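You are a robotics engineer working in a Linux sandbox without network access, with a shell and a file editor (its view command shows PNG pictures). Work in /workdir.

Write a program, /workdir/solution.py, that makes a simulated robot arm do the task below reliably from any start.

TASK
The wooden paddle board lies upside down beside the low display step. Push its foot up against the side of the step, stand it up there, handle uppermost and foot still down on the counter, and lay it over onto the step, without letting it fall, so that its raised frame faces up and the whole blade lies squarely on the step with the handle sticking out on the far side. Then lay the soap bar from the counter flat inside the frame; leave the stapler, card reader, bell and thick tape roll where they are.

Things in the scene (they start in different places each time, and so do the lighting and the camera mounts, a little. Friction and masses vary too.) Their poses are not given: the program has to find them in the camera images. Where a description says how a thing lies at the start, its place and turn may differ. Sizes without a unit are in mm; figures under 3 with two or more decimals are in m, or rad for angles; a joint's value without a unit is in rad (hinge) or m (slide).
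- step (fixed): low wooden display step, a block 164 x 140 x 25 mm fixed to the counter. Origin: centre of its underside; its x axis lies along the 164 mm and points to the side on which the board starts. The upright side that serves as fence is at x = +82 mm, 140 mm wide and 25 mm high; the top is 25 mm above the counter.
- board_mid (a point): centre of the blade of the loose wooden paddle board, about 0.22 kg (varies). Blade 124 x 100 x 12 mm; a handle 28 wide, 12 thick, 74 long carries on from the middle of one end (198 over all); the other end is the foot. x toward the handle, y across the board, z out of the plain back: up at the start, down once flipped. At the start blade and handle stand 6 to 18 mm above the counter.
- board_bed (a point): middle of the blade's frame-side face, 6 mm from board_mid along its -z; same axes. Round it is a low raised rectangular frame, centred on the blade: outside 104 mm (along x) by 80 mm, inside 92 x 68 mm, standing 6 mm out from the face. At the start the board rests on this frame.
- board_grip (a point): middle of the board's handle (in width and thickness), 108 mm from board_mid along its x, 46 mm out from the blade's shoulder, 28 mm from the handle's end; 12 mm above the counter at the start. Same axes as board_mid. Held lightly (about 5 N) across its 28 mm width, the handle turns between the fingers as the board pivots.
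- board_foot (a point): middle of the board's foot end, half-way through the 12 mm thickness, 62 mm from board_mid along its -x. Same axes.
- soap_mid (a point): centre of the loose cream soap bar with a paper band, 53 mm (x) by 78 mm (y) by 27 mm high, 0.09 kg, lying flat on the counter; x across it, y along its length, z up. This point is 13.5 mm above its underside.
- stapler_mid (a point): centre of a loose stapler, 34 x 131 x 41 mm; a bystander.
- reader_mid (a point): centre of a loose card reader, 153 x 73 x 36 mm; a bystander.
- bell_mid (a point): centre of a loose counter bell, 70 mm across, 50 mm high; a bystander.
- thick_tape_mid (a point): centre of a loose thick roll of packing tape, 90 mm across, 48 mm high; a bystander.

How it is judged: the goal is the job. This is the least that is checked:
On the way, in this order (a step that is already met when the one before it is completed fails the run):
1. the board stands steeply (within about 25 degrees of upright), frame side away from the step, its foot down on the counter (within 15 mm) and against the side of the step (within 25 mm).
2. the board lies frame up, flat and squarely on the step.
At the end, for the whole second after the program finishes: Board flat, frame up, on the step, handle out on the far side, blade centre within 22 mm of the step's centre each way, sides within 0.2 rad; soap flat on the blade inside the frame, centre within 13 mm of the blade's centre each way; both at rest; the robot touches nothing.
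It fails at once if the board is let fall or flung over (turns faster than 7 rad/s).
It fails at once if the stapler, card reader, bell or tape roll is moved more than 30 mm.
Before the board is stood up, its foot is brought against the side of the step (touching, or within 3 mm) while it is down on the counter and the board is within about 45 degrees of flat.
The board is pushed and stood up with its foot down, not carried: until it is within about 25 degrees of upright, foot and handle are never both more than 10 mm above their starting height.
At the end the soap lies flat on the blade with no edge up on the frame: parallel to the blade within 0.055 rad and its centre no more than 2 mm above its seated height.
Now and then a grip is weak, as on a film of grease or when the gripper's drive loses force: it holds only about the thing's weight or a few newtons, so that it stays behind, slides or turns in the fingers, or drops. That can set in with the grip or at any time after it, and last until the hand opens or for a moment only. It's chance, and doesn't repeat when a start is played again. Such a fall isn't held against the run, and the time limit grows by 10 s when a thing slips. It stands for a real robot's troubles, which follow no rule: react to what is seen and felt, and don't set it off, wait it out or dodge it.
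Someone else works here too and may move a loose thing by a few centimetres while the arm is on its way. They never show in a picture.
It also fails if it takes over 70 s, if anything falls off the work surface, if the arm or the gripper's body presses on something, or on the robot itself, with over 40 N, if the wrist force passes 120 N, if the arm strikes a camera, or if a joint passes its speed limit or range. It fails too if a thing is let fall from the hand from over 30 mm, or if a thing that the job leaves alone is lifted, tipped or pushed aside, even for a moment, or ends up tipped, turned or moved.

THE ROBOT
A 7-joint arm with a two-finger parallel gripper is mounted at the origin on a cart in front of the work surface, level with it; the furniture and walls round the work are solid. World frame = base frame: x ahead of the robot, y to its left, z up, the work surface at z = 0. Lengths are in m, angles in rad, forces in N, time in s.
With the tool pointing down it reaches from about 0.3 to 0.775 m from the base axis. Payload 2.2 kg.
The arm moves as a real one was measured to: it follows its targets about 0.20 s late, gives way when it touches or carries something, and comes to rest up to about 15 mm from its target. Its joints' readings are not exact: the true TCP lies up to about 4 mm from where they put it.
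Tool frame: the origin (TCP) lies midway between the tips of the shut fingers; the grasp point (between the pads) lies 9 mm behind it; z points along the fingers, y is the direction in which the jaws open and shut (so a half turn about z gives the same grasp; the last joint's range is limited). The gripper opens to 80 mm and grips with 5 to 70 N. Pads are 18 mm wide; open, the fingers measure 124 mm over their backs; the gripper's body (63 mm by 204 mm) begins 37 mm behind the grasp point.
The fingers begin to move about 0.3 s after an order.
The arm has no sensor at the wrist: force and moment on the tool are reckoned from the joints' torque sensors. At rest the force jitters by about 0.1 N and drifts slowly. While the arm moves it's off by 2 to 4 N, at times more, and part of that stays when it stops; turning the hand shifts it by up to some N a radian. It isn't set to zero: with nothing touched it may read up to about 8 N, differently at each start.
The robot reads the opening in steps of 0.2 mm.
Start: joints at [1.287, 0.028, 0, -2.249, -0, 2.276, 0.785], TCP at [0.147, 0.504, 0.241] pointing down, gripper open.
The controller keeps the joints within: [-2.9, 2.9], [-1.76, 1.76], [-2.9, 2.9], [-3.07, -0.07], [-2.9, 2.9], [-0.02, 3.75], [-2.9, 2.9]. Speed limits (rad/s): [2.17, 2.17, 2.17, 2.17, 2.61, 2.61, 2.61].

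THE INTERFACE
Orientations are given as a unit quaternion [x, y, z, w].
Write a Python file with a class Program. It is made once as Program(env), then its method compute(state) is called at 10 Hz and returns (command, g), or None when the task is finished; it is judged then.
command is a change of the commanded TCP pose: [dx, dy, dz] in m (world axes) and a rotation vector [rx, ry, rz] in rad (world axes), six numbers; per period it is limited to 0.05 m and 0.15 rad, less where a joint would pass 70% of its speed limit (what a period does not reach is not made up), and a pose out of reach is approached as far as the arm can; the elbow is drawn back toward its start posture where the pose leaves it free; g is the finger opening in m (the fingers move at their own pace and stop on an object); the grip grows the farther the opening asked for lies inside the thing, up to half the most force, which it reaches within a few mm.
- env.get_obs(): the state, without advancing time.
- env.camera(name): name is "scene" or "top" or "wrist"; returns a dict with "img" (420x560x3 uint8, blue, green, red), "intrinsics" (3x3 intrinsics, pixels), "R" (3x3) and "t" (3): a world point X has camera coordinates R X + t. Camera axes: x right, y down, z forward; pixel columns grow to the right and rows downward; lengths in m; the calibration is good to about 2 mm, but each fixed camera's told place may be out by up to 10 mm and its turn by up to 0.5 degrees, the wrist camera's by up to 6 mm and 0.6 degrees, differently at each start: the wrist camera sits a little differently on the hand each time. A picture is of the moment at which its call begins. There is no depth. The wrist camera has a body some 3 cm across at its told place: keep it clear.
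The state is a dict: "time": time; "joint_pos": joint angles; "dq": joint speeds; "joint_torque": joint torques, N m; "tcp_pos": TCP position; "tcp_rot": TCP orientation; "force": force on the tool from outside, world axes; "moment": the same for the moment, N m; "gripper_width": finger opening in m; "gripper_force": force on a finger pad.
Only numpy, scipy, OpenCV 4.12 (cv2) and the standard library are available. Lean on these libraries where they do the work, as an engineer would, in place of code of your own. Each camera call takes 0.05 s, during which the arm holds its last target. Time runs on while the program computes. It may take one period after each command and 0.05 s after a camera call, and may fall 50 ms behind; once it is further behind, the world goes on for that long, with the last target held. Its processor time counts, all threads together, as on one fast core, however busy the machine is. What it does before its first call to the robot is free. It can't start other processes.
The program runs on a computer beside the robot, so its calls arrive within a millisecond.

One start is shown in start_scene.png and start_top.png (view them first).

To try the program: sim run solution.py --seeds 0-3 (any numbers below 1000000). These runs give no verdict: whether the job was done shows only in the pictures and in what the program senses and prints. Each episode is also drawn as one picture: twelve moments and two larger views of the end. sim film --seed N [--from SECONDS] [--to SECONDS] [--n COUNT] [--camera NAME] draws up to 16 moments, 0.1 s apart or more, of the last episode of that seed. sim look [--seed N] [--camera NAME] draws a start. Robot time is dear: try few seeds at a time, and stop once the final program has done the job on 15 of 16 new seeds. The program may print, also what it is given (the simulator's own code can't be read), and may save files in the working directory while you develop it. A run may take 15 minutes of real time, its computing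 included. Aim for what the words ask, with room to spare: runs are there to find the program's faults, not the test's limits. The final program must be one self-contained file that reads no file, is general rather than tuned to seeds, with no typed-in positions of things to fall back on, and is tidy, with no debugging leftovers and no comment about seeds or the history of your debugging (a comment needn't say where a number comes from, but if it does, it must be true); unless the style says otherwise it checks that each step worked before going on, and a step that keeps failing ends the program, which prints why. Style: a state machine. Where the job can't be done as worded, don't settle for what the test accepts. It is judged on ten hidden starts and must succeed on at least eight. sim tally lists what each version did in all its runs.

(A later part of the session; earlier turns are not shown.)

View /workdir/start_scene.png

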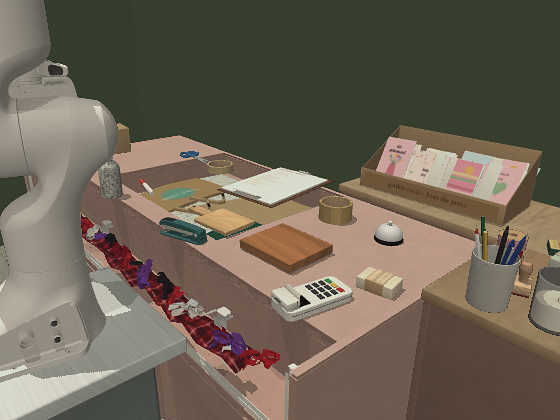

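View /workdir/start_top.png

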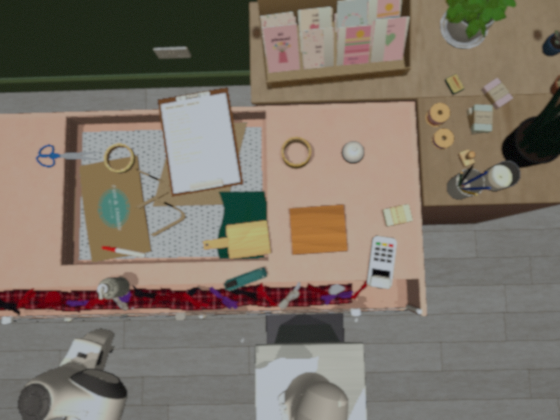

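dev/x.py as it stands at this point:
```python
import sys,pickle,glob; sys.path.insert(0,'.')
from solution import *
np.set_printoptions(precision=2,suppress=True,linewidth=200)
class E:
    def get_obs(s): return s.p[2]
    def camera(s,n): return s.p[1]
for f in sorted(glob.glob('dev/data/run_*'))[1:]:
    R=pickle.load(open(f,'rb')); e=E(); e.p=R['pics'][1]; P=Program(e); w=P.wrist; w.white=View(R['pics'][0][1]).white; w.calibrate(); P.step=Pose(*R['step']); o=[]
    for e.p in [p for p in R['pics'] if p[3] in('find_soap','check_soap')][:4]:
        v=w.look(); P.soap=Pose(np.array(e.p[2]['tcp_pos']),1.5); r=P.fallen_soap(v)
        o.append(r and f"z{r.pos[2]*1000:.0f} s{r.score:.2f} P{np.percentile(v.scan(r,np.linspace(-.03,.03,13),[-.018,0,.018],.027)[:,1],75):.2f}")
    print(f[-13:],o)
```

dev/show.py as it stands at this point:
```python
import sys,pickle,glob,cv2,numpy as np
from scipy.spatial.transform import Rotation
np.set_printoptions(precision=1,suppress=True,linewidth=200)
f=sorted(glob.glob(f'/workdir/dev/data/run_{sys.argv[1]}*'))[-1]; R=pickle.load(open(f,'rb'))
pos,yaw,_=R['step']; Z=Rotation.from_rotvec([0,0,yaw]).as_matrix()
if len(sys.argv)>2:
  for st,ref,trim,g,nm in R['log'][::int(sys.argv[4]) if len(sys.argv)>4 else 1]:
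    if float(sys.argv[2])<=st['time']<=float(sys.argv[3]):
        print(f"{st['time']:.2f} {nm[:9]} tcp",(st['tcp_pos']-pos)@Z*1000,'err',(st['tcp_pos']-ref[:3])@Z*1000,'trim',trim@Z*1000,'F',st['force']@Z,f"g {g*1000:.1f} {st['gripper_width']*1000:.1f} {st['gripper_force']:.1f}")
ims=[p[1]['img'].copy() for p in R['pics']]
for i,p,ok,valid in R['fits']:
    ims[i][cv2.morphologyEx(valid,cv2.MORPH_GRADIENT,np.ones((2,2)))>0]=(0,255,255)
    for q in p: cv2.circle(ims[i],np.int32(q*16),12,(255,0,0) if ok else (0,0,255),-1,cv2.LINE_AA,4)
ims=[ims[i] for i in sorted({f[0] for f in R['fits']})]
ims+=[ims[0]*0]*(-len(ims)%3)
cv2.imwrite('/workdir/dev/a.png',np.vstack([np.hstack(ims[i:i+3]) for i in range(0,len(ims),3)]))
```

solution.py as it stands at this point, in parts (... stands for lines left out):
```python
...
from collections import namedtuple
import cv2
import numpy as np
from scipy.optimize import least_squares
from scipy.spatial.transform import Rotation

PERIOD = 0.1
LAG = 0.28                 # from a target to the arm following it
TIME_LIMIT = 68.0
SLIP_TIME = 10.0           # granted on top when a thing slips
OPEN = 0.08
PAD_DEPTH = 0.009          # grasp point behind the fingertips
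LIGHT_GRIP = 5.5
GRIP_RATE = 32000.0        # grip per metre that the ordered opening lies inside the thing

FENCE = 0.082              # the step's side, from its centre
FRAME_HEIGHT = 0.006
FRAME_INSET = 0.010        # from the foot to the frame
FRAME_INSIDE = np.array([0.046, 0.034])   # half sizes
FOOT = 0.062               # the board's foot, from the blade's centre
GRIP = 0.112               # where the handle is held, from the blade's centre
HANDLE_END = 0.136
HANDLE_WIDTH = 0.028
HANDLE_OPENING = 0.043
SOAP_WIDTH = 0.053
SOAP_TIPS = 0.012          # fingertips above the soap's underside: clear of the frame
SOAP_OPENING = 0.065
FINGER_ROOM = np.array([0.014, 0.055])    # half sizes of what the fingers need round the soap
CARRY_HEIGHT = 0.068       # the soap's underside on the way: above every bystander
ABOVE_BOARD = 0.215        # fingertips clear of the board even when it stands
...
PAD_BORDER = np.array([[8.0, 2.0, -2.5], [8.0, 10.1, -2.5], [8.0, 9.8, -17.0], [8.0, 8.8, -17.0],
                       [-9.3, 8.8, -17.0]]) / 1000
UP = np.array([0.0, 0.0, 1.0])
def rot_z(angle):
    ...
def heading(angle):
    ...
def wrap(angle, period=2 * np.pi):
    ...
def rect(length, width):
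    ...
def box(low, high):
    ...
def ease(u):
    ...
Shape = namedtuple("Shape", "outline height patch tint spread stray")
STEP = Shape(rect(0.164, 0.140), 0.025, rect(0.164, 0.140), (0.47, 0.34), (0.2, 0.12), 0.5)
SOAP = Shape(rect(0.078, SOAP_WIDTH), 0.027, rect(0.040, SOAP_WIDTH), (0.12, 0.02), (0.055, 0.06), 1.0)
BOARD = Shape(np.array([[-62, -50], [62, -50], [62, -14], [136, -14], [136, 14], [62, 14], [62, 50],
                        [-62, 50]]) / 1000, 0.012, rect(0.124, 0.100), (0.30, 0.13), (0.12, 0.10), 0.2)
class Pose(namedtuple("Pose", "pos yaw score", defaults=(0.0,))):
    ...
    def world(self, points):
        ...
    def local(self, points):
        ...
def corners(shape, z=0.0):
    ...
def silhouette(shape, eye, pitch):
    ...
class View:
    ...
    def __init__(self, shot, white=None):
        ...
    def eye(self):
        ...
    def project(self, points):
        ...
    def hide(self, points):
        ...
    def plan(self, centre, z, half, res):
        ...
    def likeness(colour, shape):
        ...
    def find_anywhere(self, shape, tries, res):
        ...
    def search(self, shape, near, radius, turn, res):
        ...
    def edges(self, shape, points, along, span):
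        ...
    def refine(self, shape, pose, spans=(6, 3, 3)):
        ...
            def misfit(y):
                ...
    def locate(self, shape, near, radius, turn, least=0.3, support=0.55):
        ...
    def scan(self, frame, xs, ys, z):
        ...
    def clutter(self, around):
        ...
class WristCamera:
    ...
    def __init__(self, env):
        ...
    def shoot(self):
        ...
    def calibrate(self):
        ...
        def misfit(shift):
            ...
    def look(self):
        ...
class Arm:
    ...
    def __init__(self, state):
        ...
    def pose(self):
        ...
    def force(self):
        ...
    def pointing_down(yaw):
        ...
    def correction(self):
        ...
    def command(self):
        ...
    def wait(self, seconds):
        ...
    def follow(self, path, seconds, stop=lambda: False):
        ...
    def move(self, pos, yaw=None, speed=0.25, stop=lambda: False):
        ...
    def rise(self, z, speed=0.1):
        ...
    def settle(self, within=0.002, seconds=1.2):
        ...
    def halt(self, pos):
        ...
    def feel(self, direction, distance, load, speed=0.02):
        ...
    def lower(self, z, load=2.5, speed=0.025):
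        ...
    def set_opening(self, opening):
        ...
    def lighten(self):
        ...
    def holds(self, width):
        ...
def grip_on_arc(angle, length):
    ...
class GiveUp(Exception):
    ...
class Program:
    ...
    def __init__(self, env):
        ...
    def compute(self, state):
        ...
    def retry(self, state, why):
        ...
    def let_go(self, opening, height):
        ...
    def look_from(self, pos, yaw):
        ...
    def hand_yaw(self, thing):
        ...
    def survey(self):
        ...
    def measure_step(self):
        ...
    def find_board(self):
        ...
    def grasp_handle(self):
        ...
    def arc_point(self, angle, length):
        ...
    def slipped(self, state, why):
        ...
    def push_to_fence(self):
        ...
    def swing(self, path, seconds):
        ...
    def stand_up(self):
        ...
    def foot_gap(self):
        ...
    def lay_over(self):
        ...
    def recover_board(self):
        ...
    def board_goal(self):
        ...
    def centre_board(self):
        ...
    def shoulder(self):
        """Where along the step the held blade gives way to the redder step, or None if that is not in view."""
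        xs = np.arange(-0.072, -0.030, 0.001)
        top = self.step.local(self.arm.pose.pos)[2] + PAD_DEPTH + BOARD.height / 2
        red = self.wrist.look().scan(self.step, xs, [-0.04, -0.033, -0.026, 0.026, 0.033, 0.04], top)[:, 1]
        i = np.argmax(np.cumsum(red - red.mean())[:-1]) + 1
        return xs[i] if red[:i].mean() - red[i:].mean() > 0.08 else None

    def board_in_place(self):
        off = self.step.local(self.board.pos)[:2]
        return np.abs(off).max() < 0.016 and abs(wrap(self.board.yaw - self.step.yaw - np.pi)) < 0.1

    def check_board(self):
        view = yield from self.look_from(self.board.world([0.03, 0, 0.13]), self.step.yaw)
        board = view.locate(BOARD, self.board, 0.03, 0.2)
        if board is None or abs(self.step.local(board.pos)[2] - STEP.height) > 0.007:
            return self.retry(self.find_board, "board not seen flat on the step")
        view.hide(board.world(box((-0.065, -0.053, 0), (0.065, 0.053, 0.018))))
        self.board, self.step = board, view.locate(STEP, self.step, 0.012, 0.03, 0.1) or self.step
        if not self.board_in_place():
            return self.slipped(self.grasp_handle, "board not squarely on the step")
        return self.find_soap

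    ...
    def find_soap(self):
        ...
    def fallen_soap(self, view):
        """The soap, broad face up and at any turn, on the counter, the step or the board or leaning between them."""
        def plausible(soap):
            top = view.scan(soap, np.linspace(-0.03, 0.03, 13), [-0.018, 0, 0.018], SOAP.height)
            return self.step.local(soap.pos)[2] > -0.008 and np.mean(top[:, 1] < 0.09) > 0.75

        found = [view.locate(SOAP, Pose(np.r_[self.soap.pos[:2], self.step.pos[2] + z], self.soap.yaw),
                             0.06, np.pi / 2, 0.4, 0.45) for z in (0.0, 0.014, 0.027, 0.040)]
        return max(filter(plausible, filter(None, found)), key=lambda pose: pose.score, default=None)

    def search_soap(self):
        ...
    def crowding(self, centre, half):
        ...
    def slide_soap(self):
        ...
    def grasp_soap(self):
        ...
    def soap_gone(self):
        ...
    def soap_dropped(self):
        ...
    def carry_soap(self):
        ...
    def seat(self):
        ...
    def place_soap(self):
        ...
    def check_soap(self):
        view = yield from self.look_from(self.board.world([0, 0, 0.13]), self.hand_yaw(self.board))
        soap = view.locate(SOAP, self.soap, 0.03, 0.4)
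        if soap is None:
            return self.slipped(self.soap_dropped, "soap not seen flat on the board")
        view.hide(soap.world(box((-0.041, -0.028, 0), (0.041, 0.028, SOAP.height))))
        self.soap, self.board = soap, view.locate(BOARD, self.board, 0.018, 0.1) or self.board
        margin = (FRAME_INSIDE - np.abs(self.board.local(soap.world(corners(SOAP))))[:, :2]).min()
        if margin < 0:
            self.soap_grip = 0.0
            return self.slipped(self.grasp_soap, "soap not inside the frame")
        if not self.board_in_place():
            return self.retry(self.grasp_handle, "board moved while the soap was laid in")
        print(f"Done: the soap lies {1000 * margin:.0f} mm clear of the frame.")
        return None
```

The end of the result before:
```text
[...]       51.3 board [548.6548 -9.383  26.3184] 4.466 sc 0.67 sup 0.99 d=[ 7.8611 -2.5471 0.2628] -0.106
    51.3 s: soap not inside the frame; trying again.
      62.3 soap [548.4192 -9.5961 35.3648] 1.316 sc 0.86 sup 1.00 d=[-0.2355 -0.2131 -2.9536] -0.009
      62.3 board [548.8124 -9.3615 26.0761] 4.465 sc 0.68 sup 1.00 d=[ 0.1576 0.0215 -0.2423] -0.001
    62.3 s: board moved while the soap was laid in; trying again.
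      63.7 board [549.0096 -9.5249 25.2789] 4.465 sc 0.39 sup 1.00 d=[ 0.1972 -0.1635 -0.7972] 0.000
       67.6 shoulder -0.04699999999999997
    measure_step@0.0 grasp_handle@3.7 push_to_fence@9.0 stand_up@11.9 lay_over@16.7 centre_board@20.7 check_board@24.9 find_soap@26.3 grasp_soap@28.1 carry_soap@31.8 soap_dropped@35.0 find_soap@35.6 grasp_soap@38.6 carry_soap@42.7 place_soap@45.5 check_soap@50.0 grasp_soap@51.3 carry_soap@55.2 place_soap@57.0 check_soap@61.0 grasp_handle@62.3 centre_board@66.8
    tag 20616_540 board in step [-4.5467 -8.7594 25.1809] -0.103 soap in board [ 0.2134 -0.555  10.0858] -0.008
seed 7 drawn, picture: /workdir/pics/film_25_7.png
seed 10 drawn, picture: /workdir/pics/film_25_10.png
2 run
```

```bash
cd /workdir && python3 - <<'E'
exec(open('/workdir/dev/ed.py').read())
rep("np.mean(top[:, 1] < 0.09) > 0.75","np.mean(top[:, 1] < counter - 0.04) > 0.75")
rep("        def plausible(soap):","        counter = np.median(view.colour[::4, ::4, 1])      # the soap is less red than its surroundings\n\n        def plausible(soap):")
rep('''    def board_in_place(self):
        off = self.step.local(self.board.pos)[:2]
        return np.abs(off).max() < 0.016 and abs(wrap(self.board.yaw - self.step.yaw - np.pi)) < 0.1
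''','''    def board_in_place(self):
        """The whole blade lies on the step, near its centre and square with it."""
        off = self.step.local(self.board.pos)[:2]
        blade = self.step.local(self.board.world(box((-FOOT, -0.05, 0), (FOOT, 0.05, 0))))[:, :2]
        return (np.abs(off).max() < 0.016 and (np.abs(blade) < STEP.outline[0]).all()
                and abs(wrap(self.board.yaw - self.step.yaw - np.pi)) < 0.12)
''')
rep('''"board not squarely on the step")
        return self.find_soap''','''"board not squarely on the step")
        return self.check_soap if np.linalg.norm((self.soap.pos - board.pos)[:2]) < 0.04 else self.find_soap''')
save()
E
python3 dev/x.py; python3 dev/show.py 20616 38.5 50 3
```

View /workdir/dev/a.png

```text
19646_503.pkl ['z-1 s0.77 P0.05', 'z37 s0.81 P0.05', 'z37 s0.84 P0.05', 'z36 s0.84 P0.05']
19754_503.pkl ['z-1 s0.77 P0.05', 'z35 s0.83 P0.05']
19755_541.pkl ['z-0 s0.66 P0.09', 'z35 s0.71 P0.10']
19756_502.pkl ['z-2 s0.76 P0.08', 'z34 s0.83 P0.07']
19858_485.pkl ['z-1 s0.56 P0.13', 'z36 s0.63 P0.13']
19861_524.pkl ['z-1 s0.70 P0.08', 'z35 s0.81 P0.09']
19864_571.pkl ['z-3 s0.60 P0.11', 'z34 s0.67 P0.11']
19866_471.pkl ['z-2 s0.59 P0.11', 'z-2 s0.62 P0.11', 'z-1 s0.61 P0.11', 'z35 s0.74 P0.11']
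20073_502.pkl ['z-1 s0.56 P0.11', 'z-1 s0.60 P0.12', 'z29 s0.70 P0.12']
20191_540.pkl ['z-1 s0.70 P0.05', 'z-1 s0.76 P0.06', 'z29 s0.87 P0.05']
20242_534.pkl ['z-2 s0.69 P0.09', 'z44 s0.72 P0.09', 'z34 s0.71 P0.09']
20244_525.pkl ['z-2 s0.75 P0.11', 'z43 s0.77 P0.07', 'z41 s0.71 P0.12', 'z35 s0.75 P0.12']
20307_540.pkl ['z-1 s0.75 P0.07', None, None]
20318_544.pkl ['z-1 s0.60 P0.11', None, None, None]
20400_496.pkl ['z-1 s0.65 P0.07', 'z-1 s0.73 P0.07', 'z35 s0.75 P0.07']
20604_544.pkl ['z-1 s0.60 P0.11', 'z-1 s0.63 P0.11', 'z-4 s0.64 P0.11', 'z-4 s0.64 P0.11']
20616_540.pkl ['z-1 s0.75 P0.07', 'z19 s0.67 P0.07', 'z20 s0.67 P0.07', 'z39 s0.78 P0.07']
38.58 grasp_soa tcp [-109.3   53.6  144.2] err [-0.4 -1.2  6.7] trim [1.6 4.  6.9] F [3.  0.4 1.4] g 65.0 80.0 0.0
39.02 grasp_soa tcp [-108.9   56.9  141.1] err [ 3.5  2.3 50.6] trim [2.  4.  6.8] F [ 2.6 -0.8  3.6] g 65.0 80.0 0.0
39.33 grasp_soa tcp [-108.4   60.1  104.3] err [ 5.3  5.5 32. ] trim [0.7 0.2 6.9] F [3.2 1.1 3. ] g 65.0 65.1 0.0
39.62 grasp_soa tcp [-111.5   59.7   77.6] err [2.2 5.2 5.4] trim [-1.3 -4.4  7.1] F [2.5 0.8 1.9] g 65.0 64.9 0.0
39.92 grasp_soa tcp [-113.3   53.3   79.8] err [ 0.4 -1.2  7.6] trim [-1.8 -4.6  1.8] F [ 3.2 -0.   3.2] g 65.0 64.9 0.0
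40.23 grasp_soa tcp [-113.3   53.8   72.1] err [ 0.5 -0.7  7.4] trim [-2.1 -3.8  0.4] F [2.3 0.1 1.1] g 65.0 64.9 0.0
40.52 grasp_soa tcp [-113.2   54.8   66.6] err [0.5 0.2 9.4] trim [-2.5 -3.8  0.4] F [ 2.  -1.4  2.3] g 65.0 64.9 0.0
40.83 grasp_soa tcp [-113.5   55.6   59.8] err [ 0.2  1.1 10.1] trim [-2.7 -4.4  0.4] F [3.6 0.3 2.6] g 65.0 64.9 0.0
41.12 grasp_soa tcp [-113.5   56.1   52.4] err [ 0.2  1.6 10.2] trim [-2.9 -5.6  0.4] F [2.4 1.2 1.8] g 65.0 64.9 0.0
41.42 grasp_soa tcp [-113.8   54.8   45.3] err [-0.   0.3 10.5] trim [-2.9 -6.1  0.4] F [3.1 0.5 2. ] g 65.0 64.9 0.0
41.73 grasp_soa tcp [-114.    54.6   37.9] err [-0.3  0.  10.6] trim [-2.8 -6.2  0.4] F [2.9 0.5 4.8] g 65.0 64.9 1.8
42.02 grasp_soa tcp [-114.5   52.6   36.5] err [-0.8 -1.9 16.7] trim [-2.3 -5.   0.4] F [1.4 0.3 6.1] g 65.0 64.9 2.2
42.33 grasp_soa tcp [-115.5   52.7   32.6] err [-1.8 -1.9  0.3] trim [-1.1 -3.6  0.8] F [ 1.6 -0.2  7.3] g 45.0 64.9 2.2
42.62 grasp_soa tcp [-114.8   49.3   34.5] err [-1.1 -5.2  2.2] trim [-0.  -0.4  0.3] F [2.2 1.  6.7] g 45.0 53.0 37.4
42.92 carry_soa tcp [-114.9   49.5   34.4] err [-1.1 -5.  -6.6] trim [ 0.9  3.4 -0.8] F [ 1.2 -0.   7.7] g 45.0 53.0 37.2
43.23 carry_soa tcp [-113.7   52.    37.8] err [  0.1  -2.5 -21.6] trim [ 1.3  6.1 -0.8] F [ 1.8 -1.3  4.9] g 45.0 53.0 36.7
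43.52 carry_soa tcp [-111.2   54.4   48.6] err [  2.5  -0.2 -27.3] trim [-0.3  6.4 -0.8] F [ 1.  -1.1 -0.3] g 45.0 53.0 34.9
43.83 carry_soa tcp [-113.5   52.9   65.3] err [ -1.9  -0.1 -14.7] trim [-1.   7.5 -0.8] F [ 2.3 -0.6  0.9] g 45.0 53.0 34.9
44.12 carry_soa tcp [-111.8   54.5   71.4] err [-25.9  19.6  -8.6] trim [-2.4  8.2  3.5] F [ 1.4 -0.1  1.2] g 45.0 53.0 34.9
44.42 carry_soa tcp [-89.1  44.2  79.5] err [-40.   30.8  -0.5] trim [-4.3  5.3  6.6] F [2.1 0.3 1.2] g 45.0 53.0 34.9
44.73 carry_soa tcp [-52.9  21.9  89.4] err [-33.8  20.    9.4] trim [-6.6  1.1  1.4] F [ 2.7 -1.3  2.1] g 45.0 53.0 34.9
45.02 carry_soa tcp [-26.4   7.2  78.6] err [-22.2   7.5  -1.4] trim [-7.6 -1.9 -0.6] F [3.3 0.4 1.2] g 45.0 53.0 34.9
45.33 carry_soa tcp [-12.3   0.7  77.5] err [-9.2  0.9  7.9] trim [-7.2 -3.   2.6] F [ 2.8 -0.9  1.7] g 45.0 53.0 34.9
45.62 place_soa tcp [-9.5  1.5 74.9] err [-6.4  1.7  8.9] trim [-1.8 -3.5  3.1] F [4.  0.3 0.4] g 45.0 53.0 34.9
45.92 place_soa tcp [-2.4  2.7 68.7] err [0.7 3.  2.7] trim [-0.8 -6.   1.6] F [ 2.2  0.8 -0.3] g 45.0 53.0 34.9
46.23 place_soa tcp [-3.  -0.7 66.7] err [ 0.  -0.4  0.8] trim [-1.1 -6.4  0.4] F [ 2.1 -0.7  2.2] g 45.0 53.0 34.9
46.52 place_soa tcp [-3.4 -2.1 65.8] err [-0.3 -1.9 -0.2] trim [-0.9 -5.3  0.5] F [ 2.5 -0.6  0.6] g 45.0 53.0 34.9
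46.83 place_soa tcp [-3.3 -2.5 65.9] err [-0.3 -2.2 -0.1] trim [-0.7 -3.6  0.5] F [ 3.5 -0.6  0.6] g 45.0 53.0 34.9
47.12 place_soa tcp [-3.1 -2.4 65.9] err [-0.1 -2.2  2.9] trim [-0.5 -2.   0.6] F [ 3.6 -0.7  0.1] g 45.0 53.0 34.9
47.42 place_soa tcp [-2.8 -1.  63.9] err [ 0.2 -0.7  5.4] trim [-0.7 -1.   0.6] F [ 2.6 -0.6  1.6] g 45.0 53.0 34.9
47.73 place_soa tcp [-3.1  0.  59.3] err [-0.   0.2  5.3] trim [-0.8 -1.   0.6] F [ 3.2 -0.   2.1] g 45.0 53.0 34.9
48.02 place_soa tcp [-3.2  0.5 54.8] err [-0.1  0.7  5.3] trim [-0.7 -1.4  0.6] F [2.1 0.  1.9] g 45.0 53.0 34.9
48.33 place_soa tcp [-3.2 -0.4 53.9] err [-0.1 -0.2  8.9] trim [-0.6 -1.5  0.6] F [3.6 0.2 4.8] g 45.0 53.0 35.0
48.62 place_soa tcp [-3.3 -0.9 53.2] err [-0.2 -0.6 12.8] trim [-0.4 -1.1  0.6] F [ 2.3 -0.5  5.2] g 45.0 53.0 35.0
48.92 place_soa tcp [-3.2 -1.2 53.1] err [-0.2 -1.   0. ] trim [-0.3 -0.5  0.6] F [ 2.  -1.2  3.4] g 80.0 53.0 35.0
49.23 place_soa tcp [-2.6 -1.1 53.1] err [ 0.5 -0.9 -0. ] trim [-0.4  0.2  0.6] F [1.4 0.2 2.9] g 80.0 68.8 0.0
49.52 place_soa tcp [-2.4 -0.3 52.7] err [ 0.6 -0.  -3.5] trim [-0.9  0.5  0.7] F [ 2.7 -0.6  2.1] g 80.0 80.0 0.0
49.83 place_soa tcp [-2.9  0.8 52.8] err [  0.1   1.  -27. ] trim [-1.1 -0.   0.7] F [ 4.2 -0.2  1.3] g 80.0 80.0 0.0
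```

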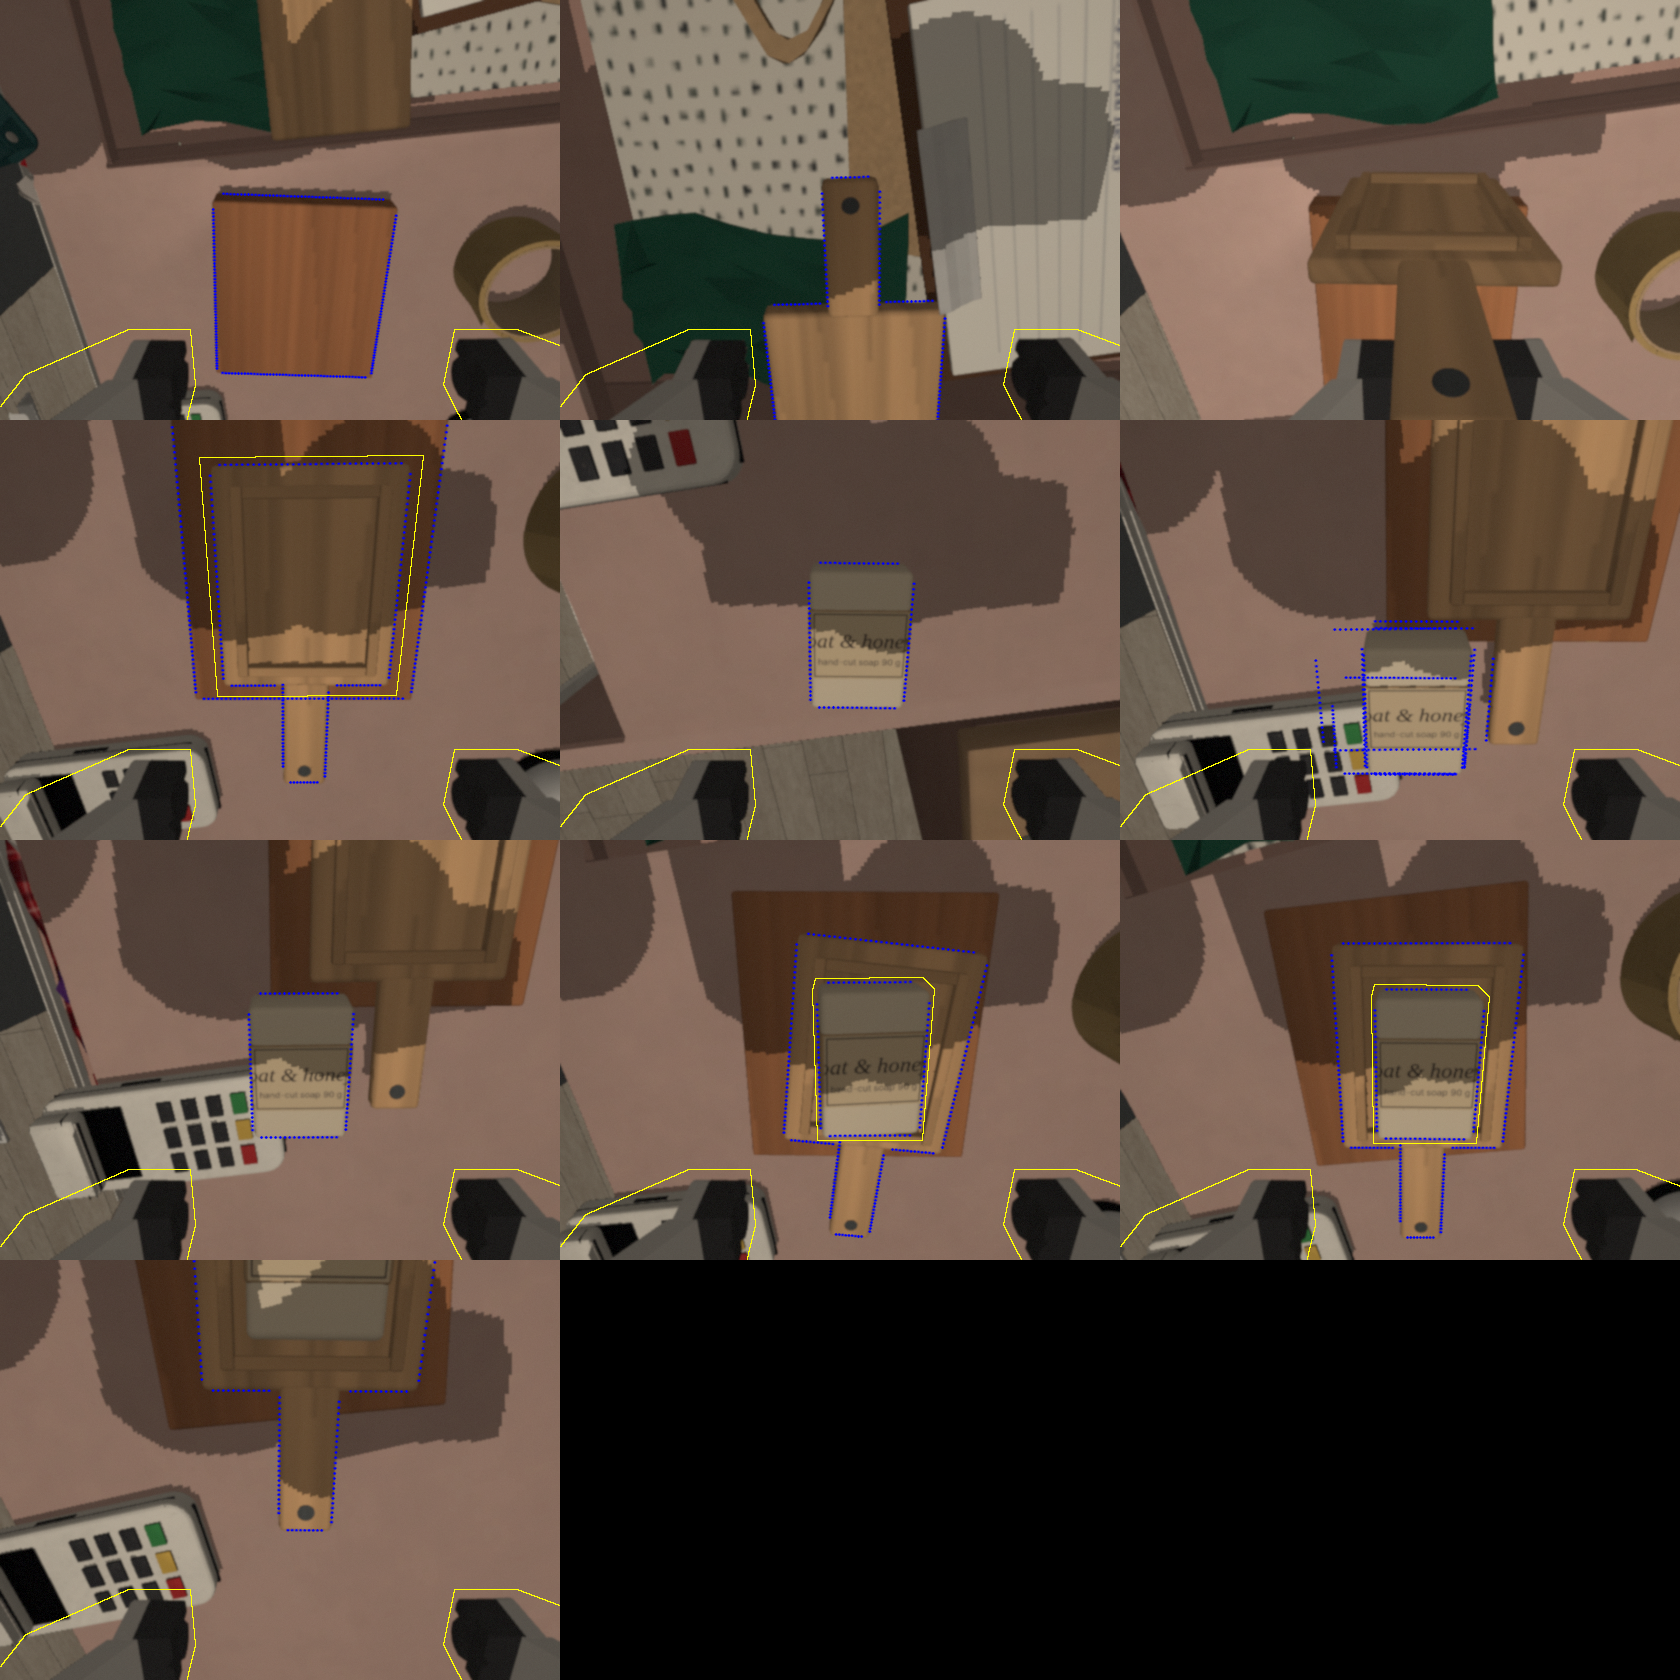

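```bash
cd /workdir && python3 - <<'E'
exec(open('/workdir/dev/ed.py').read())
rep('''        if margin < 0:
''','''        if (margin < 0 or not self.board_in_place()) and self.arm.state["time"] > self.deadline - REDO_TIME:
            raise GiveUp("soap or board not seen in place, and no time left to mend it")
        if margin < 0:
''')
rep("OPEN = 0.08\n","REDO_TIME = 11.0           # to take a thing again and set it right\nOPEN = 0.08\n")
save()
E
sed -n '1,60p;275,720p' solution.py; awk 'length>120' solution.py; python3 -m pyflakes solution.py 2>&1 | head
```

```text
"""Turn the paddle board over onto the display step and lay the soap inside its frame.

The top camera finds the things roughly; the wrist camera, calibrated on the finger pads, measures them
before and after every handling. The hand points down throughout: the lightly held handle turns between
the fingers while the hand follows the arc of the board.
"""
from collections import namedtuple

import cv2
import numpy as np
from scipy.optimize import least_squares
from scipy.spatial.transform import Rotation

PERIOD = 0.1
LAG = 0.28                 # from a target to the arm following it
TIME_LIMIT = 68.0
SLIP_TIME = 10.0           # granted on top when a thing slips
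REDO_TIME = 11.0           # to take a thing again and set it right
OPEN = 0.08
PAD_DEPTH = 0.009          # grasp point behind the fingertips
LIGHT_GRIP = 5.5
GRIP_RATE = 32000.0        # grip per metre that the ordered opening lies inside the thing

FENCE = 0.082              # the step's side, from its centre
FRAME_HEIGHT = 0.006
FRAME_INSET = 0.010        # from the foot to the frame
FRAME_INSIDE = np.array([0.046, 0.034])   # half sizes
FOOT = 0.062               # the board's foot, from the blade's centre
GRIP = 0.112               # where the handle is held, from the blade's centre
HANDLE_END = 0.136
HANDLE_WIDTH = 0.028
HANDLE_OPENING = 0.043
SOAP_WIDTH = 0.053
SOAP_TIPS = 0.012          # fingertips above the soap's underside: clear of the frame
SOAP_OPENING = 0.065
FINGER_ROOM = np.array([0.014, 0.055])    # half sizes of what the fingers need round the soap
CARRY_HEIGHT = 0.068       # the soap's underside on the way: above every bystander
ABOVE_BOARD = 0.215        # fingertips clear of the board even when it stands

# Border of a black finger pad as the wrist camera sees it: tool frame, y counted from the gripping face.
PAD_BORDER = np.array([[8.0, 2.0, -2.5], [8.0, 10.1, -2.5], [8.0, 9.8, -17.0], [8.0, 8.8, -17.0],
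                       [-9.3, 8.8, -17.0]]) / 1000
UP = np.array([0.0, 0.0, 1.0])


def rot_z(angle):
    return Rotation.from_rotvec([0, 0, angle]).as_matrix()


def heading(angle):
    return np.array([np.cos(angle), np.sin(angle), 0.0])


def wrap(angle, period=2 * np.pi):
    return (angle + period / 2) % period - period / 2


def rect(length, width):
    return np.array([[length, width], [-length, width], [-length, -width], [length, -width]]) / 2

                cells = np.round(np.linspace(a, b, int(length)) - [x, y]).astype(int)
                border[cells[:, 1], cells[:, 0]] = side * (b - a)[::-1] * [1, -1] / length
            window = slope[y - reach:y + h + reach, x - reach:x + w + reach]
            _, high, _, place = cv2.minMaxLoc(cv2.matchTemplate(window, border, cv2.TM_CCORR))
            if high < 0.3 * np.linalg.norm(border, axis=2).sum():
                return False
            pads.append(pad)
            places.append(p.mean(0) + place - reach)

        def misfit(shift):
            return np.ravel([view.project((pad - shift) @ hand.T + tcp).mean(0) for pad in pads]) - np.ravel(places)

        self.shift = least_squares(misfit, np.zeros(3)).x
        return np.linalg.norm(self.shift) < 0.012

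    def look(self):
        view, hand, tcp, width = self.shoot()
        view.t -= view.R @ hand @ self.shift
        for side in (-1, 1):
            finger = np.vstack([box((-0.011, -0.001, -0.02), (0.010, 0.017, 0)),
                                box((-0.012, 0.008, -0.045), (0.012, 0.035, -0.02))])
            view.hide((finger + [0, width / 2, 0]) * [1, side, 1] @ hand.T + tcp)
        return view


class Arm:
    """Leads the downward-pointing hand along a reference, trimming out the arm's lasting errors."""

    def __init__(self, state):
        self.state = state
        self.sent_pos, self.sent_rot = np.array(state["tcp_pos"]), Rotation.from_quat(state["tcp_rot"])
        self.ref = np.r_[self.pose.pos, self.pose.yaw]
        self.history = [np.r_[state["time"], self.ref]]
        self.trim_pos, self.trim_rot = np.zeros(3), np.zeros(3)
        self.trimming = True           # off while the arm is meant to give way
        self.opening = OPEN
        self.light = False             # keep the grip on the handle at LIGHT_GRIP
        self.grips = [0.0]

    @property
    def pose(self):
        x = Rotation.from_quat(self.state["tcp_rot"]).apply([1, 0, 0])
        return Pose(np.array(self.state["tcp_pos"]), np.pi / 2 + np.arctan2(-x[0], x[1]))

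    @property
    def force(self):
        return np.array(self.state["force"])

    @staticmethod
    def pointing_down(yaw):
        return Rotation.from_euler("xz", [np.pi, yaw])

    def correction(self):
        """Integrate the error against the delayed reference; return the position offset to command."""
        log = np.array(self.history[-12:])
        times = self.state["time"] - LAG + np.array([-0.15, 0, 0.15])
        early, due, late = np.array([np.interp(times, log[:, 0], column) for column in log.T[1:]]).T
        velocity = (late - early) / 0.3
        speed = np.linalg.norm(velocity[:3])
        miss = due[:3] - self.pose.pos
        twist = (self.pointing_down(due[3]) * Rotation.from_quat(self.state["tcp_rot"]).inv()).as_rotvec()
        if speed > 0.005:       # an error along the way is mostly lag
            miss -= velocity[:3] * (miss @ velocity[:3]) / speed ** 2
        if abs(velocity[3]) > 0.1:
            twist[2] = 0
        miss = np.clip(miss, -0.008, 0.008) * self.trimming
        gain = 0.25 if speed < 0.15 else 0.08
        self.trim_pos = np.clip(self.trim_pos + gain * miss, -0.02, 0.02)
        self.trim_rot = np.clip(self.trim_rot + gain * twist, -0.06, 0.06)
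        return self.trim_pos + 0.5 * miss

    def command(self):
        self.history.append(np.r_[self.state["time"], self.ref])
        self.grips = self.grips[-2:] + [self.state["gripper_force"]]
        if self.light:
            ease_off = 0.1 * np.clip(self.grips[-1] - LIGHT_GRIP, -4, 4) / GRIP_RATE
            self.opening = np.clip(self.opening + ease_off, HANDLE_WIDTH - 0.0004, HANDLE_WIDTH - 0.00005)
        pos = self.ref[:3] + self.correction()
        rot = Rotation.from_rotvec(self.trim_rot) * self.pointing_down(self.ref[3])
        change = np.r_[pos - self.sent_pos, (rot * self.sent_rot.inv()).as_rotvec()]
        self.sent_pos, self.sent_rot = pos, rot
        return change, float(self.opening)

    def wait(self, seconds):
        for _ in range(round(seconds / PERIOD)):
            yield

    def follow(self, path, seconds, stop=lambda: False):
        """Run along path(0..1) -> [x, y, z, yaw]. False if stop() cut it short."""
        count = max(2, int(np.ceil(seconds / PERIOD)))
        for i in range(1, count + 1):
            self.ref = path(ease(i / count))
            yield
            if stop():
                self.halt(self.pose.pos)
                return False
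        return True

    def move(self, pos, yaw=None, speed=0.25, stop=lambda: False):
        start = self.ref.copy()
        way = np.r_[pos, start[3] if yaw is None else yaw] - start
        distance = np.linalg.norm(way[:3])
        seconds = max(distance / speed, 2 * np.sqrt(distance), abs(way[3]) / 0.7)
        return (yield from self.follow(lambda u: start + u * way, seconds, stop))

    def rise(self, z, speed=0.1):
        if self.ref[2] < z:
            yield from self.move([*self.ref[:2], z], speed=speed)

    def settle(self, within=0.002, seconds=1.2):
        yield from self.wait(0.3)
        for _ in range(round(seconds / PERIOD)):
            if np.linalg.norm(self.pose.pos - self.ref[:3]) < within and np.abs(self.state["dq"]).max() < 0.04:
                return
            yield

    def halt(self, pos):
        self.ref = np.r_[pos, self.ref[3]]
        self.history = [np.r_[self.state["time"], self.ref]]

    def feel(self, direction, distance, load, speed=0.02):
        """Creep along direction until the hand stalls against load newtons. False if it went the whole distance."""
        start, loads, gone = self.ref.copy(), [], []
        while True:
            loads.append(-self.force @ direction)
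            gone.append((self.pose.pos - start[:3]) @ direction)
            ordered = speed * PERIOD * len(gone)
            stalled = len(gone) > 7 and gone[-1] - gone[-4] < 0.0006
            touching = stalled and (np.mean(loads[-2:]) - np.median(loads[:7]) > load or ordered - gone[-1] > 0.03)
            if touching or gone[-1] > distance or ordered > distance + 0.04:
                self.halt(start[:3] + direction * gone[-1])
                return touching
            self.ref = start + np.r_[direction * ordered, 0]
            yield

    def lower(self, z, load=2.5, speed=0.025):
        """Creep down to the height z, or until something stops the hand."""
        run_on = 0.15 * speed
        yield from self.feel(-UP, self.ref[2] - z - run_on, load, speed)
        self.ref[2] = max(z, self.ref[2] - run_on)

    def set_opening(self, opening):
        """Order an opening and wait until the fingers have stopped."""
        self.opening, self.light = opening, False
        yield from self.wait(0.4)
        for _ in range(15):
            before = self.state["gripper_width"]
            yield
            if abs(self.state["gripper_width"] - before) < 0.0005:
                return

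    def lighten(self):
        yield from self.set_opening(HANDLE_WIDTH - LIGHT_GRIP / GRIP_RATE)
        self.light = True

    def holds(self, width):
        pressing = max(*self.grips, self.state["gripper_force"]) > 0.2
        return pressing and abs(self.state["gripper_width"] - width) < 0.005


def grip_on_arc(angle, length):
    """Grasp point (out from the fence, up from the counter) with the board raised by angle about its foot.

    Up to upright the foot stays in the corner of counter and fence; beyond, the back rolls over the step's edge.
    """
    c, s, half = np.cos(angle), np.sin(angle), BOARD.height / 2
    if angle <= np.pi / 2:
        foot = np.array([half * s, max(half * c, (half + FRAME_HEIGHT) * c - FRAME_INSET * s)])
        return foot + length * np.array([c, s])
    return [0, STEP.height] + (length - STEP.height) * np.array([c, s]) + half * np.array([s, -c])


class GiveUp(Exception):
    """The job cannot go on; the message says why."""


class Program:
    """A state machine: each state is a generator that yields once a period and returns the next state."""

    def __init__(self, env):
        self.env = env
        self.arm = Arm(env.get_obs())
        self.wrist = WristCamera(env)
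        self.step = self.board = self.soap = None
        self.top_drift = np.zeros(3)   # wrist camera's measure less the top camera's
        self.flipped = False           # the board has passed upright
        self.dropped = False           # the soap has fallen and may lie anyhow
        self.soap_grip = 0.0           # where it is held, along its length
        self.clutter = None
        self.length = FOOT + GRIP      # from the board's foot to the grasp point
        self.failures = {}
        self.deadline = TIME_LIMIT
        self.running = self.survey()

    def compute(self, state):
        self.arm.state = state
        try:
            if state["time"] > self.deadline:
                raise GiveUp("out of time")
            while self.running:
                try:
                    next(self.running)
                    return self.arm.command()
                except StopIteration as end:
                    self.running = end.value and end.value()
        except GiveUp as why:
            print(f"Stopped: {why}.")
        return None

    def retry(self, state, why):
        self.failures[why] = self.failures.get(why, 0) + 1
        if self.failures[why] > 2:
            raise GiveUp(f"{why}, three times")
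        print(f"{self.arm.state['time']:.1f} s: {why}; trying again.")
        return state

    def let_go(self, opening, height):
        yield from self.arm.set_opening(opening)
        yield from self.arm.rise(height, speed=0.06)
        self.arm.opening = OPEN

    def look_from(self, pos, yaw):
        yield from self.arm.move(pos, yaw)
        yield from self.arm.settle(within=0.004, seconds=0.4)
        return self.wrist.look()

    def hand_yaw(self, thing):
        """The turn that puts the jaws across the thing, with the camera on the board's starting side."""
        return self.step.yaw + wrap(thing.yaw - self.step.yaw, np.pi)

    # The board

    def survey(self):
        top = View(self.env.camera("top"))
        self.wrist.white = top.white
        step = top.find_anywhere(STEP, 2, 0.005)
        sides = [Pose(step.pos, np.pi / 2 + wrap(step.yaw + turn - np.pi / 2)) for turn in (0, np.pi)]
        boards = [top.search(BOARD, Pose(side.world([0.19, 0, FRAME_HEIGHT]), side.yaw), 0.08, 0.5, 0.004)
                  for side in sides]
        self.step, self.board = max(zip(sides, boards), key=lambda pair: pair[1].score)
        self.soap = top.find_anywhere(SOAP, 4, 0.003)
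        if min(step.score, self.board.score, self.soap.score) < 0.35:
            yield from self.arm.wait(0.3)
            return self.retry(self.survey, "step, board or soap not found in the top picture")
        return self.measure_step

    def measure_step(self):
        yield from self.arm.move(self.step.world([FENCE + 0.015, 0, 0.21]), self.step.yaw)
        yield from self.arm.settle(within=0.004, seconds=0.4)
        if not self.wrist.calibrate():
            return self.retry(self.measure_step, "finger pads not found in the wrist picture")
        step = self.wrist.look().locate(STEP, self.step, 0.035, 0.15)
        if step is None:
            return self.retry(self.measure_step, "step not found in the wrist picture")
        self.top_drift = step.pos - self.step.pos
        self.board, self.soap = (thing._replace(pos=thing.pos + self.top_drift) for thing in (self.board, self.soap))
        self.step = step
        return self.grasp_handle

    def find_board(self):
        """After a mishap: the board lies either on the counter again or on the step."""
        for flipped in (self.flipped, not self.flipped):
            place, stand = ([0.03, 0, STEP.height], -0.01) if flipped else ([0.16, 0, FRAME_HEIGHT], 0.20)
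            view = yield from self.look_from(self.step.world([stand, 0, ABOVE_BOARD]), self.step.yaw)
            board = view.locate(BOARD, Pose(self.step.world(place), self.step.yaw + flipped * np.pi), 0.07, 0.6, 0.45)
            if board and abs(board.pos[2] - self.step.world(place)[2]) < 0.007:
                self.board, self.flipped = board, flipped
                return self.check_board if flipped else self.grasp_handle
        return self.retry(self.find_board, "board not found lying flat")

    def grasp_handle(self):
        arm = self.arm
        for _ in range(3):
            aim = self.board.world([GRIP, 0, 0.10])
            view = yield from self.look_from(aim, self.hand_yaw(self.board))
            board = view.locate(BOARD, self.board, 0.05, 0.35)
            if board is None:
                return self.retry(self.find_board, "board not where it was seen")
            self.board = board
            if np.linalg.norm((board.world([GRIP, 0, 0]) - aim)[:2]) < 0.025:
                break
        tips = 0.002 if self.flipped else BOARD.height / 2 - PAD_DEPTH - 0.001
        arm.opening = HANDLE_OPENING
        yield from arm.move(board.world([GRIP, 0, 0.025]), self.hand_yaw(board))
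        yield from arm.settle(within=0.004, seconds=0.4)
        yield from arm.lower(board.pos[2] + tips)
        if board.local(arm.pose.pos)[2] > tips + 0.006:
            yield from self.let_go(HANDLE_OPENING, board.pos[2] + 0.03)
            return self.retry(self.grasp_handle, "fingers stopped above the handle")
        yield from arm.set_opening(HANDLE_WIDTH - 0.002)
        if not arm.holds(HANDLE_WIDTH):
            yield from self.let_go(HANDLE_OPENING, board.pos[2] + 0.03)
            return self.retry(self.grasp_handle, "handle missed")
        self.length = FOOT + board.local(arm.pose.pos)[0]
        return self.centre_board if self.flipped else self.push_to_fence

    def arc_point(self, angle, length):
        out, up = grip_on_arc(angle, length)
        return np.r_[self.step.world([FENCE + out, 0, up - PAD_DEPTH]), self.step.yaw]

    def slipped(self, state, why):
        self.deadline = TIME_LIMIT + SLIP_TIME
        return self.retry(state, why)

    def push_to_fence(self):
        arm, inward = self.arm, -heading(self.step.yaw)
        touching = np.r_[self.arc_point(0, self.length)[:2], arm.ref[2]]
        yield from arm.move(touching - 0.012 * inward, self.step.yaw, speed=0.06)
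        yield from arm.settle(within=0.005, seconds=0.4)
        felt = yield from arm.feel(inward, 0.022, 4.0)
        gap = (touching - arm.pose.pos) @ inward
        if not (felt and -0.005 < gap < 0.013 and arm.holds(HANDLE_WIDTH)):
            pushed = arm.pose.world([FOOT - self.length, 0, 0])
            self.board = Pose(np.r_[(self.board.pos + pushed)[:2] / 2, self.board.pos[2]], self.step.yaw)
            yield from self.let_go(HANDLE_OPENING, self.board.pos[2] + 0.03)
            return self.slipped(self.grasp_handle, "foot not felt against the step")
        # Step and grip were measured alike, so each takes half of the difference felt.
        self.step = self.step._replace(pos=self.step.world([gap / 2, 0, 0]))
        self.length += gap / 2
        return self.stand_up

    def swing(self, path, seconds):
        """Follow an arc with the handle turning in the fingers. False if it slips out."""
        return self.arm.follow(path, seconds, stop=lambda: not self.arm.holds(HANDLE_WIDTH))

    def stand_up(self):
        """The arc tightens by 3 mm on the way, which keeps the foot pressed into the corner."""
        yield from self.arm.lighten()
        if not (yield from self.swing(lambda u: self.arc_point(u * np.pi / 2, self.length - 0.003 * u), 4.0)):
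            return self.slipped(self.recover_board, "handle slipped out while standing the board up")
        self.length -= 0.003
        yield from self.arm.settle(seconds=0.2)
        gap = self.foot_gap()
        if gap < 0.012:
            return self.lay_over
        yield from self.swing(lambda u: self.arc_point((1 - u) * np.pi / 2, self.length), 3.0)
        return self.retry(self.recover_board, "foot not against the step with the board standing")

    def foot_gap(self):
        """How far the standing board is off the fence, by the lower edge of its frame."""
        gaps = np.arange(-0.010, 0.040, 0.001)
        colour = self.wrist.look().scan(self.step, FENCE + BOARD.height + FRAME_HEIGHT + gaps,
                                        np.linspace(-0.03, 0.03, 13), FRAME_INSET)
        wood = (colour[:, 0] > 0.08) & (colour[:, 1] > 0)
        return gaps[np.argmax(np.cumsum(wood - 0.5))]

    def lay_over(self):
        """Roll the board over the step's edge, drawing it on a little, until it is all but flat."""
        self.flipped = True
        if not (yield from self.swing(lambda u: self.arc_point(np.pi / 2 + u * 1.51, self.length + 0.012 * u), 4.0)):
            return self.slipped(self.recover_board, "handle slipped out while laying the board over")
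        return self.centre_board

    def recover_board(self):
        """Near upright the board may be left standing: take its handle again there, or else search for it."""
        arm = self.arm
        yield from arm.set_opening(HANDLE_OPENING)
        if arm.pose.pos[2] > 0.15:
            gap = self.foot_gap()
            self.flipped = gap < 0.03
            if abs(gap) < 0.005:
                yield from arm.move(self.arc_point(np.pi / 2, FOOT + GRIP)[:3] + gap * heading(self.step.yaw))
                yield from arm.settle()
                yield from arm.set_opening(HANDLE_WIDTH - 0.001)
                if arm.holds(HANDLE_WIDTH):
                    self.length = FOOT + GRIP
                    yield from arm.lighten()
                    return self.lay_over
        yield from arm.rise(0.07)
        arm.opening = OPEN
        return self.find_board

    def board_goal(self):
        """The step's centre, or a little short of it if the handle would reach the soap."""
        soap = self.step.local(self.soap.world(corners(SOAP)))
        in_line = soap[:, 1].min() < 0.04 and soap[:, 1].max() > -0.04
        short = np.clip(soap[:, 0].max() + HANDLE_END + 0.008, 0, 0.012) if in_line else 0.0
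        return Pose(self.step.world([short, 0, STEP.height]), self.step.yaw + np.pi)

    def centre_board(self):
        """Draw the board to its place by the handle, see where it has got to, and set the handle down."""
        arm, goal = self.arm, self.board_goal()
        end = goal.world([self.length - FOOT, 0, 0])
        yield from arm.move([*end[:2], arm.ref[2]], self.step.yaw, speed=0.05)
        yield from arm.settle(seconds=0.3)
        if not arm.holds(HANDLE_WIDTH):
            return self.slipped(self.recover_board, "handle slipped out while drawing the board on")
        shoulder = self.shoulder()
        behind = 0.0 if shoulder is None else shoulder + FOOT - self.step.local(goal.pos)[0]
        if abs(behind) > 0.003:
            yield from arm.move(arm.pose.world([-behind, 0, 0]), speed=0.03)
            yield from arm.settle(seconds=0.3)
        yield from arm.lower(end[2] + BOARD.height / 2 - PAD_DEPTH, 1.5, speed=0.012)
        yield from self.let_go(HANDLE_OPENING, end[2] + 0.035)
        self.board = goal
        return self.check_board

    def shoulder(self):
        """Where along the step the held blade gives way to the redder step, or None if that is not in view."""
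        xs = np.arange(-0.072, -0.030, 0.001)
        top = self.step.local(self.arm.pose.pos)[2] + PAD_DEPTH + BOARD.height / 2
        red = self.wrist.look().scan(self.step, xs, [-0.04, -0.033, -0.026, 0.026, 0.033, 0.04], top)[:, 1]
        i = np.argmax(np.cumsum(red - red.mean())[:-1]) + 1
        return xs[i] if red[:i].mean() - red[i:].mean() > 0.08 else None

    def board_in_place(self):
        """The whole blade lies on the step, near its centre and square with it."""
        off = self.step.local(self.board.pos)[:2]
        blade = self.step.local(self.board.world(box((-FOOT, -0.05, 0), (FOOT, 0.05, 0))))[:, :2]
        return (np.abs(off).max() < 0.016 and (np.abs(blade) < STEP.outline[0]).all()
                and abs(wrap(self.board.yaw - self.step.yaw - np.pi)) < 0.12)

    def check_board(self):
        view = yield from self.look_from(self.board.world([0.03, 0, 0.13]), self.step.yaw)
        board = view.locate(BOARD, self.board, 0.03, 0.2)
        if board is None or abs(self.step.local(board.pos)[2] - STEP.height) > 0.007:
            return self.retry(self.find_board, "board not seen flat on the step")
        view.hide(board.world(box((-0.065, -0.053, 0), (0.065, 0.053, 0.018))))
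        self.board, self.step = board, view.locate(STEP, self.step, 0.012, 0.03, 0.1) or self.step
        if not self.board_in_place():
            return self.slipped(self.grasp_handle, "board not squarely on the step")
        return self.check_soap if np.linalg.norm((self.soap.pos - board.pos)[:2]) < 0.04 else self.find_soap

    # The soap

    def find_soap(self):
        """Measure the soap from above and choose a place for the fingers beside it."""
        for _ in range(3):
            aim = np.r_[self.soap.pos[:2], 0.125 + self.soap.pos[2] * 0.7]
            view = yield from self.look_from(aim, self.hand_yaw(self.soap))
            soap = self.fallen_soap(view) if self.dropped else view.locate(SOAP, self.soap, 0.06, 0.8, 0.45)
            if soap is None:
                return self.retry(self.search_soap, "soap not where it was expected")
            self.soap, self.dropped = soap._replace(yaw=self.hand_yaw(soap)), False
            if np.linalg.norm((soap.pos - aim)[:2]) < 0.025:
                break
        self.soap_grip = 0.0
        if soap.pos[2] - self.step.pos[2] > 0.008:
            return self.grasp_soap
        view.hide(soap.world(box((-0.041, -0.0285, 0), (0.041, 0.0285, SOAP.height))))
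        self.clutter = view.clutter(self.soap)
        for self.soap_grip in (0.0, 0.008, -0.008, 0.016, -0.016):
            if not self.crowding([self.soap_grip, 0], FINGER_ROOM):
                return self.grasp_soap
        return self.retry(self.slide_soap, "no room for the fingers beside the soap")
```

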